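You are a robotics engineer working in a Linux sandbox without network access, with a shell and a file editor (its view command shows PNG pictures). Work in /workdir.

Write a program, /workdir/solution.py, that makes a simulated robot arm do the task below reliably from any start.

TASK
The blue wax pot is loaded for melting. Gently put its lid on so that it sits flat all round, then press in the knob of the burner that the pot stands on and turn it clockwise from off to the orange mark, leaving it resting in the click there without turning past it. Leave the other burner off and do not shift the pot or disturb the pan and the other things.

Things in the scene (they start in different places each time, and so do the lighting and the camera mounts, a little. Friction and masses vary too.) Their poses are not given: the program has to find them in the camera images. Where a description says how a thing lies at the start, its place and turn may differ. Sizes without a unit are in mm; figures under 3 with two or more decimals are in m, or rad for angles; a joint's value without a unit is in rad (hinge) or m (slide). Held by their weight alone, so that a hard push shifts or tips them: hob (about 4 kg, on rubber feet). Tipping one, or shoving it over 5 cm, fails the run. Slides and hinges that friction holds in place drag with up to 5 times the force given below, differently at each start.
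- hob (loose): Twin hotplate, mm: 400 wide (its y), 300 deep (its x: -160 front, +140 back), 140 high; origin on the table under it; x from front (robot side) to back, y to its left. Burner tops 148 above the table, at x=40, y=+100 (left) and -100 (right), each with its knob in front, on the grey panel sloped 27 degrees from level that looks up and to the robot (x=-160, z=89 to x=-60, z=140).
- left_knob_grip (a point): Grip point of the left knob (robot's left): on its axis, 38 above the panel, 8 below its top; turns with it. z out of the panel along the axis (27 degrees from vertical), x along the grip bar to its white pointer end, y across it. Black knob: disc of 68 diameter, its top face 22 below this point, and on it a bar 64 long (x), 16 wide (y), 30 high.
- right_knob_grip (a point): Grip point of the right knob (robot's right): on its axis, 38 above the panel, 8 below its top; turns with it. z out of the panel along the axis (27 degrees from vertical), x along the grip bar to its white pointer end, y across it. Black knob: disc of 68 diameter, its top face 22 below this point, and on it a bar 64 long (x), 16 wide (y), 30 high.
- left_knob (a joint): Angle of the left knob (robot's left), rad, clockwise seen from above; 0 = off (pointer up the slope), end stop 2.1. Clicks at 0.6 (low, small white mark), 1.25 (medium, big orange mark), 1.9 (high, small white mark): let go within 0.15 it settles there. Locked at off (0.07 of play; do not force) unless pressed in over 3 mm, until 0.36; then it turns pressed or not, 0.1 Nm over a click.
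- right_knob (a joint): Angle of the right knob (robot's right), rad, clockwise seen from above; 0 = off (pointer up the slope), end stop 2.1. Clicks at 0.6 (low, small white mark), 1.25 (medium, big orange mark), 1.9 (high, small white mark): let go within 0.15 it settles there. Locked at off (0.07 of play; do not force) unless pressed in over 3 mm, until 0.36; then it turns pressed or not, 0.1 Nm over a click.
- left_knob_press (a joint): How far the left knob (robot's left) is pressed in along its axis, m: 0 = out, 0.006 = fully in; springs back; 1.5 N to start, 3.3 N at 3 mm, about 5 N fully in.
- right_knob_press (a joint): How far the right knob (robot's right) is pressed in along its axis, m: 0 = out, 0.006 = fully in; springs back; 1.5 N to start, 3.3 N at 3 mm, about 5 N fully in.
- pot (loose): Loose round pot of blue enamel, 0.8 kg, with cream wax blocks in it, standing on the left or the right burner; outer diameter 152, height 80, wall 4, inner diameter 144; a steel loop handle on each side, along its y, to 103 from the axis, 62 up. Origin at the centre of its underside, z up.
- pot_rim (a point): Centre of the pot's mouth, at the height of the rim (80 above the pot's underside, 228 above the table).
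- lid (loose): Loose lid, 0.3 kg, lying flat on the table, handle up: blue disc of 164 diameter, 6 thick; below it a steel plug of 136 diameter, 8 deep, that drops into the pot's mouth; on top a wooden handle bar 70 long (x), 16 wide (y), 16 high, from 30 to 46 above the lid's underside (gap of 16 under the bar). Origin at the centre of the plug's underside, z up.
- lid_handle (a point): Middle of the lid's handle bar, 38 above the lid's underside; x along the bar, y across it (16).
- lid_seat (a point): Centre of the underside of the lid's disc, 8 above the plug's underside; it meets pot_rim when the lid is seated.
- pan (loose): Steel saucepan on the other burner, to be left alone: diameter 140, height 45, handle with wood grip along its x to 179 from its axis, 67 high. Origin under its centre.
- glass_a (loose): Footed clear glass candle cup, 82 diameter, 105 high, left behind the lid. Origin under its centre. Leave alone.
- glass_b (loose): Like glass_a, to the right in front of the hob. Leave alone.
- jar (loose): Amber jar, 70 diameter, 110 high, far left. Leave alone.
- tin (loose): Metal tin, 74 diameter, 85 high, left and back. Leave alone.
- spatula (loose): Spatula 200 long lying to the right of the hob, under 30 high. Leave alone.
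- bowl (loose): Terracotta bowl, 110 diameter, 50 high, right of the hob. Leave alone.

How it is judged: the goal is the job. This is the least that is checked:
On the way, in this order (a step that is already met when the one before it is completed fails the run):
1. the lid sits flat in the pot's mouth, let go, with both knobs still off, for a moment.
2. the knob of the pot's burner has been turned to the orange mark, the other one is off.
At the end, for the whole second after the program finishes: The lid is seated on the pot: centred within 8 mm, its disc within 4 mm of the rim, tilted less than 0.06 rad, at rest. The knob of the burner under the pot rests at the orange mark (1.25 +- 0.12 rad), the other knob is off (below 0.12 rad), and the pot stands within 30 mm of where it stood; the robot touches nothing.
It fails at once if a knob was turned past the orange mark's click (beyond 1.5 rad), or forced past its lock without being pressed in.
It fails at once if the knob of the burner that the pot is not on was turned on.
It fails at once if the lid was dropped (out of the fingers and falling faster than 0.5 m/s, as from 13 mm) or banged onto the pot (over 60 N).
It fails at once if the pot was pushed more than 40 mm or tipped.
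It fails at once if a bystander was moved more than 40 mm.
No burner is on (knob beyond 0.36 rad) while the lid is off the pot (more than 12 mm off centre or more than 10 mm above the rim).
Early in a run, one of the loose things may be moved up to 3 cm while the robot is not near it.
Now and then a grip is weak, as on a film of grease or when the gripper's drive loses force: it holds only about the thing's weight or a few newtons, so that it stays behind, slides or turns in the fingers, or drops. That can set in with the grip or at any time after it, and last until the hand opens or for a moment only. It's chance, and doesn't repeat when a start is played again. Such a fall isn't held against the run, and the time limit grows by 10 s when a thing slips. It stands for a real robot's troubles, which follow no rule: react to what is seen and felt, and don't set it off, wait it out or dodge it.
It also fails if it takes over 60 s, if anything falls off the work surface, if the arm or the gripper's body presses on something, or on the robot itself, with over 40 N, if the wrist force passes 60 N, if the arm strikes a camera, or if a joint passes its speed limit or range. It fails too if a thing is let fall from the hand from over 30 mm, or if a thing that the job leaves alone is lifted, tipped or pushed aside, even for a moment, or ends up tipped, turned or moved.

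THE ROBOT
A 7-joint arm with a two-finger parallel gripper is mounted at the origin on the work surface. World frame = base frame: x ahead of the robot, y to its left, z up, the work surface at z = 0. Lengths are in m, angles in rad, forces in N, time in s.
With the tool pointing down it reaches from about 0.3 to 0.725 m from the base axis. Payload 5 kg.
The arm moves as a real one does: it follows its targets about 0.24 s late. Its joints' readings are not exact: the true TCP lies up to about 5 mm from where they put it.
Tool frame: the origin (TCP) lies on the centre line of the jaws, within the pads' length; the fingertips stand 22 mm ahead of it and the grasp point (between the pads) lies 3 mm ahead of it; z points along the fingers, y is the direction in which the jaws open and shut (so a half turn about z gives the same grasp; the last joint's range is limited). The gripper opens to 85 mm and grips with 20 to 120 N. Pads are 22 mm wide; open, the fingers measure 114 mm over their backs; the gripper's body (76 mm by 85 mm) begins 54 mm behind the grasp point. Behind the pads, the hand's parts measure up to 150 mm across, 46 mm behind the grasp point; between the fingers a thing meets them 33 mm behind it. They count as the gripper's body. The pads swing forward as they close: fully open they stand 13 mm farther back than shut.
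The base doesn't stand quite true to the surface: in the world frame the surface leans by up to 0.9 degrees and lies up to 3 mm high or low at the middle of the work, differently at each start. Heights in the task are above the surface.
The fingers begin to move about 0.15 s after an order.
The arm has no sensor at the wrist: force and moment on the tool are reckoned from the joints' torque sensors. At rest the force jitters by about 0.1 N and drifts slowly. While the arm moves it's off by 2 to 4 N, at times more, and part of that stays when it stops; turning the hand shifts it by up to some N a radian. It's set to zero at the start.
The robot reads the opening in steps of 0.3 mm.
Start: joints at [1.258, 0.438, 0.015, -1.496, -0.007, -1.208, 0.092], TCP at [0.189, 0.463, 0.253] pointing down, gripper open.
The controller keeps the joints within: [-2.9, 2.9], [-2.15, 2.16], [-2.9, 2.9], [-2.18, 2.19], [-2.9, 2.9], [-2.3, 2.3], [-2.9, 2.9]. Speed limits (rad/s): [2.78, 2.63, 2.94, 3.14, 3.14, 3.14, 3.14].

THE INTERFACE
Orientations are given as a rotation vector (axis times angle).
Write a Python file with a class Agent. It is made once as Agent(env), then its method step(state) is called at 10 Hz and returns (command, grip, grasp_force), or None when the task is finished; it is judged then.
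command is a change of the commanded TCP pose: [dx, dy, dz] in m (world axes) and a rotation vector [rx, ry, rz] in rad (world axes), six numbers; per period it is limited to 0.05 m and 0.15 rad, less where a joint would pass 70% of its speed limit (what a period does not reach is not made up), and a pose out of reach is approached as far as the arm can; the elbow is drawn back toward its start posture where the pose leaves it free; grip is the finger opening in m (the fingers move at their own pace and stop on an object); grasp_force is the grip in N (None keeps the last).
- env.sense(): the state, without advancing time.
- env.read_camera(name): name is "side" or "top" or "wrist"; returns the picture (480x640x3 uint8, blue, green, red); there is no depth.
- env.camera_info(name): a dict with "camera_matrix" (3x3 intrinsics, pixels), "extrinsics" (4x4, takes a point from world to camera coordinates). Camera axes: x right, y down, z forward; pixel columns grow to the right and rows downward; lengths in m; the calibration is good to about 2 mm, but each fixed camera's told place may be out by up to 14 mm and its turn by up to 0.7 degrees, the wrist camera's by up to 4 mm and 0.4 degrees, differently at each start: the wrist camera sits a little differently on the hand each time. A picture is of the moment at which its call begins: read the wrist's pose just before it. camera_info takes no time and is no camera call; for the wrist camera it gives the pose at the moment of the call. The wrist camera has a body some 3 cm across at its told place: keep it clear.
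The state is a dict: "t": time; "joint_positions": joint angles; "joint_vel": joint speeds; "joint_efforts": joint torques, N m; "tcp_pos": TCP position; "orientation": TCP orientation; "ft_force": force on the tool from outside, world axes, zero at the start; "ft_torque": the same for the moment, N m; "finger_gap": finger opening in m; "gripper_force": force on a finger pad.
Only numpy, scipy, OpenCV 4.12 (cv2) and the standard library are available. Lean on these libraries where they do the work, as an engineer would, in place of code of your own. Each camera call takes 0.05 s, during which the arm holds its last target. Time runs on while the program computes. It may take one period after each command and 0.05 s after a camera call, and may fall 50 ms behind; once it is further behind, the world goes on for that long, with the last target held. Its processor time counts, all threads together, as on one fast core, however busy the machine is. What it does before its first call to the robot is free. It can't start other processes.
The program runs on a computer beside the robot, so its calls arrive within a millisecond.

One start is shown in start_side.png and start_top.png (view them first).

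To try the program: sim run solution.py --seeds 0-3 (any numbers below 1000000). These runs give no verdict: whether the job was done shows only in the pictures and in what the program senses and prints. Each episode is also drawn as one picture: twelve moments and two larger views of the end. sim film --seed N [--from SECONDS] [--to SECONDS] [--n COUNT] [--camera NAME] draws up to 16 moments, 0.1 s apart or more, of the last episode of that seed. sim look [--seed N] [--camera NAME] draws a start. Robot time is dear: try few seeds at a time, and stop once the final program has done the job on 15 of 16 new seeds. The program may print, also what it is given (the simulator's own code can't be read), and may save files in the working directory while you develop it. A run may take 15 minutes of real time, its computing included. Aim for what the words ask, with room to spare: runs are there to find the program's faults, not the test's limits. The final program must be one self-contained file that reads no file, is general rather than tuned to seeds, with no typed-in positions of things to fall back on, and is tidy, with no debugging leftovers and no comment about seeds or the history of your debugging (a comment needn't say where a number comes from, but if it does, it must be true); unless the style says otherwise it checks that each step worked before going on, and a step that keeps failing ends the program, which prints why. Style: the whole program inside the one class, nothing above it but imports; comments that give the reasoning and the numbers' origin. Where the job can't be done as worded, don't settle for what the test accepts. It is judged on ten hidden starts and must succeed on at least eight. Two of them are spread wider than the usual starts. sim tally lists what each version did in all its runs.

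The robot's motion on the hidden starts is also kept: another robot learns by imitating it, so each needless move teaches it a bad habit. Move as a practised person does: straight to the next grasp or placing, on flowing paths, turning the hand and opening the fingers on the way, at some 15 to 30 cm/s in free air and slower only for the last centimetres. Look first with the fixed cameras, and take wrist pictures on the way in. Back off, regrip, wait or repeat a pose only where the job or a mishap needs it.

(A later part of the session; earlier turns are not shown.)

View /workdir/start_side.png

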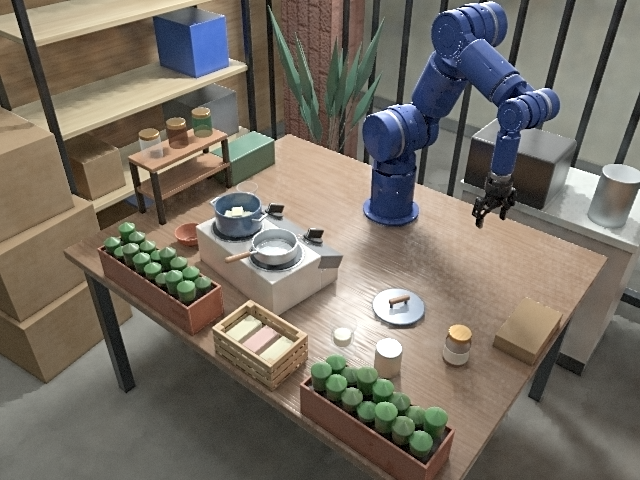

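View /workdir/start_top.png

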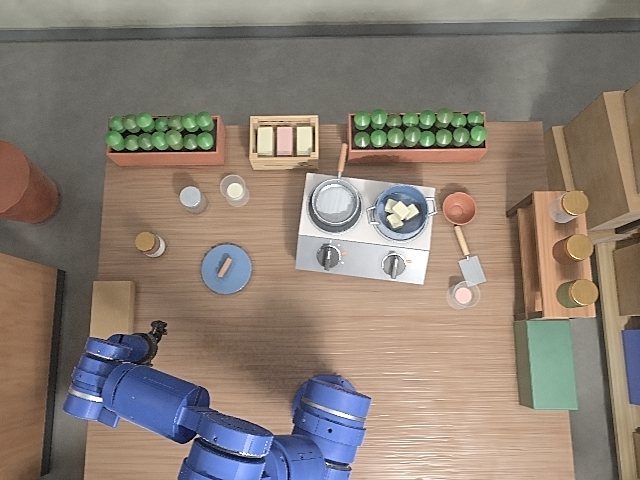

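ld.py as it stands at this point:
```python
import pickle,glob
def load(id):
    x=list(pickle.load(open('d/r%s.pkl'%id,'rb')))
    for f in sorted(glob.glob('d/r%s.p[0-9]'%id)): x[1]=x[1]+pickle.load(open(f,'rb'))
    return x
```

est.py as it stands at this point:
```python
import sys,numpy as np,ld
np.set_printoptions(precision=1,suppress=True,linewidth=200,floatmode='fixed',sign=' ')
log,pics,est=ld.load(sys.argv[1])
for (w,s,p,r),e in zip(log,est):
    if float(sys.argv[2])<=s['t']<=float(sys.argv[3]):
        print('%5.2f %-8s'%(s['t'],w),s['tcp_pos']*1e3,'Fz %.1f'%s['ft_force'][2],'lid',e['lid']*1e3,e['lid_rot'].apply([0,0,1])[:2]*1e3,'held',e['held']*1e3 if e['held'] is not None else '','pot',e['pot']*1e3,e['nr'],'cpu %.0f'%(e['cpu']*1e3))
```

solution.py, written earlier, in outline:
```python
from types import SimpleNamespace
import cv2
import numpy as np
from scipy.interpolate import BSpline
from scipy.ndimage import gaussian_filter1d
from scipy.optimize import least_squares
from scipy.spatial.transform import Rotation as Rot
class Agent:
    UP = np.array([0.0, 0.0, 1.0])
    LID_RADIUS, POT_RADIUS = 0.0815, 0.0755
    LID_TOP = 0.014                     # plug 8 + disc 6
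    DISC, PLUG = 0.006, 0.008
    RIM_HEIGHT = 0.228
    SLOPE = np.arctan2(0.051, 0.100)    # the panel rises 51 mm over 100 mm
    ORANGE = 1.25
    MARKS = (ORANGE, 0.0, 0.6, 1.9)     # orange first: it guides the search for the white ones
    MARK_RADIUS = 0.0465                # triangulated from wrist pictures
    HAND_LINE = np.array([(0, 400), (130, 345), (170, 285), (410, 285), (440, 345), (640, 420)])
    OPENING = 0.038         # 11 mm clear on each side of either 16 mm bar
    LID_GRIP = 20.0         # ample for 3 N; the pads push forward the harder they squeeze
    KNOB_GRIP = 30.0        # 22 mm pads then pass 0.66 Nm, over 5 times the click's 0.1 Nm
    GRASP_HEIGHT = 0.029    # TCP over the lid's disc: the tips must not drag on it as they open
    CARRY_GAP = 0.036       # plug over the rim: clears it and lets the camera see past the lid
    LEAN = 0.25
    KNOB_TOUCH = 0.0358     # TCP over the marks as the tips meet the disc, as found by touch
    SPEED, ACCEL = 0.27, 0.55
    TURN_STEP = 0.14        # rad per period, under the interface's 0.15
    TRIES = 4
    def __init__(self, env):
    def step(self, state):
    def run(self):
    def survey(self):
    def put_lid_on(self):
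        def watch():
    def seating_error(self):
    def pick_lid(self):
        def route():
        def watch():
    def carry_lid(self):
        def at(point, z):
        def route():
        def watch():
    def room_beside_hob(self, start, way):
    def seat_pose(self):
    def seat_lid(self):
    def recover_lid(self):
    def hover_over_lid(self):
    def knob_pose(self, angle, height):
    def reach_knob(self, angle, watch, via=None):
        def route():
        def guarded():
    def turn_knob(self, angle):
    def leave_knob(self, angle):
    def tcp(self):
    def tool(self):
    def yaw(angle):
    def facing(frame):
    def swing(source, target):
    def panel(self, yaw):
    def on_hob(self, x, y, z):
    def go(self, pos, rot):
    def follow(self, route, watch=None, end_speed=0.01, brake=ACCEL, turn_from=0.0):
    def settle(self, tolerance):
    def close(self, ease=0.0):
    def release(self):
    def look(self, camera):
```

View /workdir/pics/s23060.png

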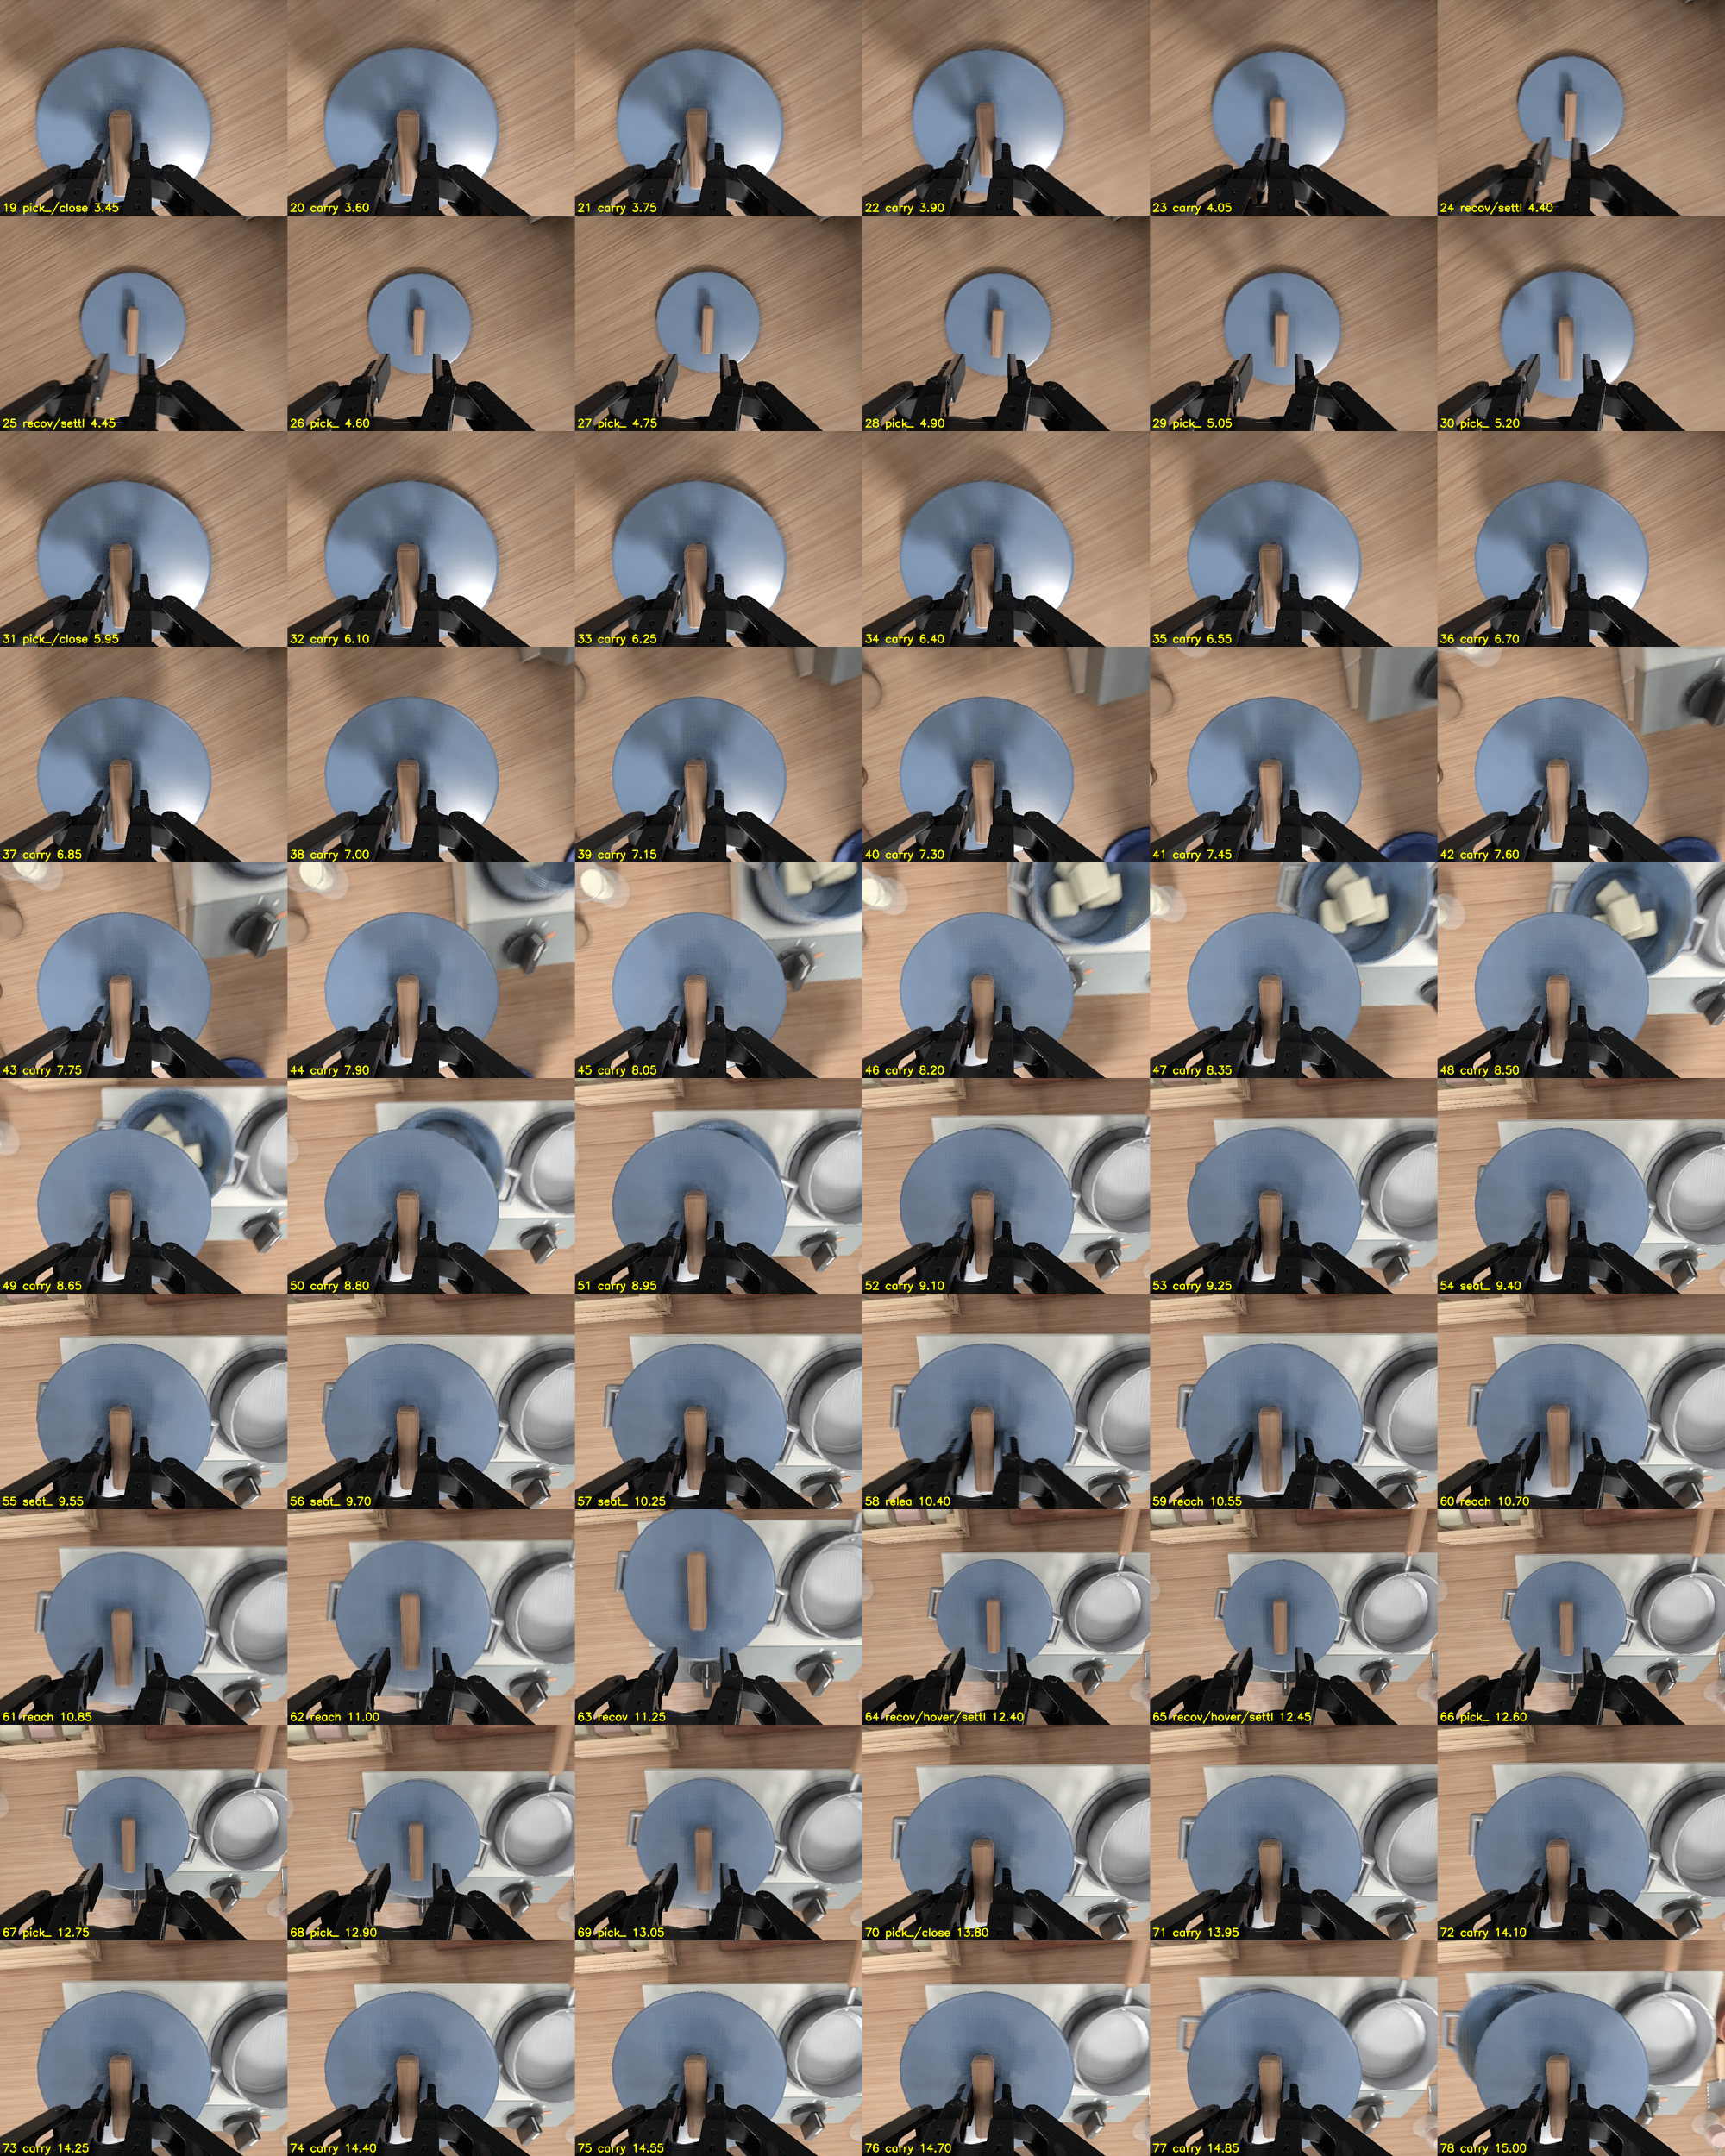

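```bash
cd /workdir; cat > t2.py <<'E'
import ld,sys,numpy as np,ik,cv2
from solution import *
np.set_printoptions(precision=1,suppress=True,linewidth=200,floatmode='fixed',sign=' ')
for id in '23060 25158 19492 21444 20694 17594 21078'.split():
    log,pics,est=ld.load(id);print(id)
    for (w,s,p,r),e in zip(log,est):
        if w=='carry': print('   still',e['lid']*1e3);break
        if w=='pick_' and e['lid_locked'] and s['t']>1.1:
            v=(ik.fk(s['joint_positions'])[2]@s['joint_vel'])[:3];print('  ',v*1e3,e['lid']*1e3)
ims=[]
for id,t in(('23060',8.5),('23060',8.65),('25158',6.2),('25158',6.5)):
    ims.append(min(ld.load(id)[1],key=lambda p:abs(p[4]['t']-t))[2])
cv2.imwrite('pics/a.png',cv2.resize(np.vstack([np.hstack(ims[:2]),np.hstack(ims[2:])]),None,fx=1.5,fy=1.5))
E
python3 t2.py; python3 est.py 25158 5.5 9.5
```

View /workdir/pics/a.png

```text
23060
   [ 126.2 -103.7  -37.2] [ 395.3  278.4    8.1]
   [ 123.8 -106.8  -45.1] [ 395.3  279.2    7.5]
   [ 118.4 -101.9  -50.4] [ 395.3  279.7    7.9]
   [120.8 -89.8 -53.3] [ 395.4  280.1    8.8]
   [ 103.2 -104.2  -64.8] [ 395.8  280.0    9.2]
   [  87.7 -117.9  -71.8] [ 396.5  279.9    8.0]
   [  82.9 -106.5  -90.2] [ 396.7  281.0    6.8]
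   [  78.3  -87.3 -110.8] [ 396.9  281.7    6.6]
   [  27.5   21.6 -175.2] [ 396.4  283.4    6.2]
   [  -4.9   21.3 -223.9] [ 396.2  283.3    5.3]
   still [ 397.8  282.3    7.6]
25158
   [251.8 -67.4 -33.4] [ 582.9  336.6    9.9]
   [242.3 -75.0 -44.0] [ 582.6  337.1   10.2]
   [ 218.7 -131.5  -50.9] [ 582.6  337.5   10.1]
   [ 260.8 -117.6  -40.4] [ 582.6  338.0    9.1]
   [224.9 -61.7 -72.1] [ 582.7  338.6    8.7]
   [229.0 -55.1 -90.0] [ 582.5  338.7    9.2]
   [ 166.9  -26.0 -124.8] [ 582.8  338.7    9.5]
   [ 68.6  -2.9 -89.6] [ 583.0  338.8    9.3]
   [  21.8  -10.5 -141.6] [ 583.1  338.8    9.2]
   [   3.0   -9.9 -232.9] [ 583.2  339.0    9.0]
   still [ 584.0  339.1    8.7]
19492
   [ 224.8 -106.1  -35.8] [ 523.2  303.0   17.3]
   [ 233.9 -102.7  -45.3] [ 522.9  303.6   17.9]
   [ 251.1 -158.9  -48.1] [ 523.1  303.9   17.8]
   [ 260.3 -114.3  -59.6] [ 523.3  304.3   16.8]
   [207.5 -96.4 -93.6] [ 523.4  304.8   16.2]
   [ 103.5  -75.4 -109.9] [ 523.5  305.1   15.9]
   [ 58.5  15.6 -88.3] [ 523.5  305.2   16.0]
   [  -9.7   37.0 -185.1] [ 523.5  305.0   15.9]
   [  -7.7   -1.4 -222.9] [ 523.6  304.9   15.8]
   still [ 524.5  304.6   15.8]
21444
   [249.3 -51.7 -51.9] [ 542.1  364.0    8.4]
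   [251.5 -61.9 -57.8] [ 542.3  364.5    8.6]
   [248.6 -66.0 -58.5] [ 542.4  364.9    9.1]
   [244.5 -61.6 -72.7] [ 542.7  365.3    9.3]
   [214.9 -56.9 -95.4] [ 542.9  365.8    9.0]
   [ 141.4  -27.9 -110.6] [ 543.0  366.1    9.1]
   [   3.5  -32.1 -111.5] [ 542.2  342.5    9.8]
   [  13.2   33.3 -160.9] [ 542.3  342.5    9.8]
   [ -35.3 -113.5 -214.7] [ 542.6  342.7    9.5]
   still [ 542.9  343.3    9.0]
20694
   [ 192.0 -169.6  -45.0] [ 480.4  204.6   12.9]
   [ 157.8 -204.6  -40.3] [ 495.0  215.4   12.8]
   [ 166.2 -194.3  -62.6] [ 494.9  216.2   12.3]
   [ 258.2 -109.7  -56.6] [ 495.2  217.3   12.4]
   [ 190.7 -150.6  -87.6] [ 495.1  217.8   12.3]
   [ 148.8 -130.5  -92.3] [ 495.5  218.2   12.4]
   [ 90.5 -74.9 -95.7] [ 495.4  218.7   12.2]
   [  50.5   11.6 -100.5] [ 495.4  219.5   12.1]
   [   3.0   18.8 -163.3] [ 495.3  219.6   11.8]
   [  -5.3   -3.5 -216.7] [ 495.4  219.5   11.4]
   still [ 496.1  219.6   12.1]
17594
   [263.9 -51.2 -50.0] [ 489.1  420.8   16.1]
   [261.2 -51.7 -61.4] [ 489.0  421.2   15.7]
   [240.2 -26.7 -88.8] [ 488.7  421.5   16.2]
   [ 171.7  -20.7 -121.5] [ 489.1  421.6   16.7]
   [  79.5   14.3 -111.8] [ 489.3  421.7   16.9]
   [  38.3    2.2 -162.7] [ 489.4  421.9   16.8]
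   [   6.0  -15.6 -235.4] [ 489.7  422.0   16.6]
   still [ 490.6  422.7   16.5]
21078
   [263.9 -70.3 -56.4] [ 468.1  403.8   12.4]
   [246.6 -56.1 -73.9] [ 468.1  404.3   11.9]
   [ 222.5  -37.4 -106.2] [ 467.8  404.6   12.3]
   [ 125.6  -34.5 -128.7] [ 468.0  404.7   13.0]
   [ 49.9  42.7 -93.5] [ 468.4  404.6   13.0]
   [  -3.7    0.8 -150.7] [ 468.6  404.7   12.8]
   [  19.4  -24.1 -218.7] [ 468.7  404.8   12.8]
   still [ 469.4  405.3   12.6]
 5.55 carry    [ 608.2  164.4  307.2] Fz -3.0 lid [ 609.1  164.6  277.7] [ 8.3  4.4] held [ 1.0 -0.1 29.5] pot [ 627.6   46.1  228.0] [] cpu 35
 5.70 carry    [ 612.7  135.0  307.7] Fz -3.7 lid [ 613.7  135.4  277.9] [ 8.5 -0.3] held [ 1.0 -0.2 29.8] pot [ 606.7   37.7  229.9] [34] cpu 52
 5.85 carry    [ 617.2  108.7  306.9] Fz -3.9 lid [ 618.3  109.0  277.0] [ -2.9 -10.0] held [  1.0   0.0  30.0] pot [ 606.7   37.0  229.1] [34, 30] cpu 33
 6.00 carry    [ 612.1   83.8  302.7] Fz -3.3 lid [ 613.2   84.1  273.1] [ 4.1 -1.2] held [ 1.0 -0.1 29.6] pot [ 606.8   37.0  229.0] [34, 30, 28] cpu 34
 6.15 carry    [ 607.5   62.1  302.0] Fz -1.6 lid [ 608.5   61.6  272.5] [-22.2 -11.1] held [  0.8   0.6  29.5] pot [ 606.8   37.0  229.0] [34, 30, 28] cpu 23
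 6.30 carry    [ 606.8   49.2  294.8] Fz -3.7 lid [ 607.9   49.6  265.3] [ 3.5  4.9] held [ 1.0 -0.2 29.6] pot [ 606.8   37.0  229.0] [34, 30, 28] cpu 32
 6.45 seat_    [ 606.1   42.5  291.3] Fz -3.6 lid [ 607.0   42.7  261.7] [ 1.5  3.9] held [ 0.9 -0.2 29.6] pot [ 606.8   37.0  229.0] [34, 30, 28] cpu 16
 6.60 seat_    [ 607.0   39.8  283.6] Fz -3.6 lid [ 608.0   40.0  254.0] [-0.9  3.3] held [ 0.9 -0.2 29.6] pot [ 606.8   37.0  229.0] [34, 30, 28] cpu 22
 6.75 seat_    [ 605.1   37.0  276.1] Fz -2.5 lid [ 605.9   37.2  246.6] [ 1.7  3.2] held [ 0.8 -0.2 29.5] pot [ 606.8   37.0  229.0] [34, 30, 28] cpu 15
 6.90 seat_    [ 605.8   36.1  274.9] Fz -2.7 lid [ 605.9   37.2  246.6] [ 1.7  3.2] held [ 0.8 -0.2 29.5] pot [ 606.8   37.0  229.0] [34, 30, 28] cpu 0
 7.00 seat_    [ 606.1   35.5  274.1] Fz -2.6 lid [ 605.9   37.2  246.6] [ 1.7  3.2] held [ 0.8 -0.2 29.5] pot [ 606.8   37.0  229.0] [34, 30, 28] cpu 0
 7.10 seat_    [ 605.7   35.0  272.5] Fz -2.3 lid [ 605.9   37.2  246.6] [ 1.7  3.2] held [ 0.8 -0.2 29.5] pot [ 606.8   37.0  229.0] [34, 30, 28] cpu 0
 7.20 seat_    [ 605.5   34.7  270.7] Fz -2.1 lid [ 605.9   37.2  246.6] [ 1.7  3.2] held [ 0.8 -0.2 29.5] pot [ 606.8   37.0  229.0] [34, 30, 28] cpu 1
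 7.30 seat_    [ 605.5   36.2  268.9] Fz -3.3 lid [ 605.9   37.2  246.6] [ 1.7  3.2] held [ 0.8 -0.2 29.5] pot [ 606.8   37.0  229.0] [34, 30, 28] cpu 0
 7.40 seat_    [ 605.8   37.1  267.8] Fz -2.7 lid [ 605.9   37.2  246.6] [ 1.7  3.2] held [ 0.8 -0.2 29.5] pot [ 606.8   37.0  229.0] [34, 30, 28] cpu 0
 7.50 seat_    [ 605.9   37.2  266.9] Fz -2.6 lid [ 605.9   37.2  246.6] [ 1.7  3.2] held [ 0.8 -0.2 29.5] pot [ 606.8   37.0  229.0] [34, 30, 28] cpu 0
 7.60 seat_    [ 606.0   36.9  266.2] Fz -2.3 lid [ 605.9   37.2  246.6] [ 1.7  3.2] held [ 0.8 -0.2 29.5] pot [ 606.8   37.0  229.0] [34, 30, 28] cpu 0
 7.70 seat_    [ 606.0   36.8  265.4] Fz -2.1 lid [ 605.9   37.2  246.6] [ 1.7  3.2] held [ 0.8 -0.2 29.5] pot [ 606.8   37.0  229.0] [34, 30, 28] cpu 0
 7.80 seat_    [ 606.0   36.9  264.7] Fz -1.7 lid [ 605.9   37.2  246.6] [ 1.7  3.2] held [ 0.8 -0.2 29.5] pot [ 606.8   37.0  229.0] [34, 30, 28] cpu 1
 7.90 seat_    [ 606.0   37.0  264.6] Fz -2.0 lid [ 605.9   37.2  246.6] [ 1.7  3.2] held [ 0.8 -0.2 29.5] pot [ 606.8   37.0  229.0] [34, 30, 28] cpu 0
 8.00 seat_    [ 606.1   36.9  264.6] Fz -2.1 lid [ 605.9   37.2  246.6] [ 1.7  3.2] held [ 0.8 -0.2 29.5] pot [ 606.8   37.0  229.0] [34, 30, 28] cpu 0
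 8.10 seat_    [ 606.1   36.9  264.1] Fz -2.1 lid [ 605.9   37.2  246.6] [ 1.7  3.2] held [ 0.8 -0.2 29.5] pot [ 606.8   37.0  229.0] [34, 30, 28] cpu 0
 8.20 seat_    [ 606.1   36.9  263.5] Fz -2.0 lid [ 605.9   37.2  246.6] [ 1.7  3.2] held [ 0.8 -0.2 29.5] pot [ 606.8   37.0  229.0] [34, 30, 28] cpu 0
 8.30 seat_    [ 606.1   36.9  262.9] Fz -2.2 lid [ 605.9   37.2  246.6] [ 1.7  3.2] held [ 0.8 -0.2 29.5] pot [ 606.8   37.0  229.0] [34, 30, 28] cpu 0
 8.40 seat_    [ 606.1   36.9  262.3] Fz -2.0 lid [ 605.9   37.2  246.6] [ 1.7  3.2] held [ 0.8 -0.2 29.5] pot [ 606.8   37.0  229.0] [34, 30, 28] cpu 0
 8.50 seat_    [ 606.1   36.9  261.7] Fz -0.5 lid [ 605.9   37.2  246.6] [ 1.7  3.2] held [ 0.8 -0.2 29.5] pot [ 606.8   37.0  229.0] [34, 30, 28] cpu 0
 8.60 relea    [ 606.1   36.9  261.3] Fz 2.1 lid [ 606.9   37.2  231.6] [ 9.3  3.2] held [ 0.7 -0.1 29.7] pot [ 606.8   37.0  229.0] [34, 30, 28] cpu 24
 8.75 reach    [ 606.4   37.0  261.9] Fz 0.6 lid [ 607.0   37.1  230.6] [ 23.0  11.0] held [ 0.7 -0.1 29.7] pot [ 606.8   37.0  229.0] [34, 30, 28] cpu 33
 8.90 reach    [ 606.8   37.1  262.9] Fz -0.0 lid [ 607.0   37.1  230.6] [ 22.7  12.2] held [ 0.7 -0.1 29.7] pot [ 606.8   37.0  229.0] [34, 30, 28] cpu 31
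 9.05 reach    [ 606.9   37.0  268.8] Fz -1.0 lid [ 606.9   37.2  230.7] [ 22.5  13.0] held [ 0.7 -0.1 29.7] pot [ 606.8   37.0  229.0] [34, 30, 28] cpu 17
 9.20 reach    [ 599.2   36.7  278.8] Fz -0.6 lid [ 607.0   37.1  230.5] [ 26.7  12.1] held [ 0.7 -0.1 29.7] pot [ 606.8   37.0  229.0] [34, 30, 28] cpu 35
 9.35 reach    [ 583.5   33.8  287.6] Fz 0.1 lid [ 607.0   37.3  230.4] [ 31.2  17.6] held [ 0.7 -0.1 29.7] pot [ 606.8   37.0  229.0] [34, 30, 28] cpu 24
 9.50 reach    [ 559.9   30.6  293.3] Fz 2.0 lid [ 607.0   37.3  230.4] [ 31.2  17.6] held [ 0.7 -0.1 29.7] pot [ 606.8   37.0  229.0] [34, 30, 28] cpu 17
```

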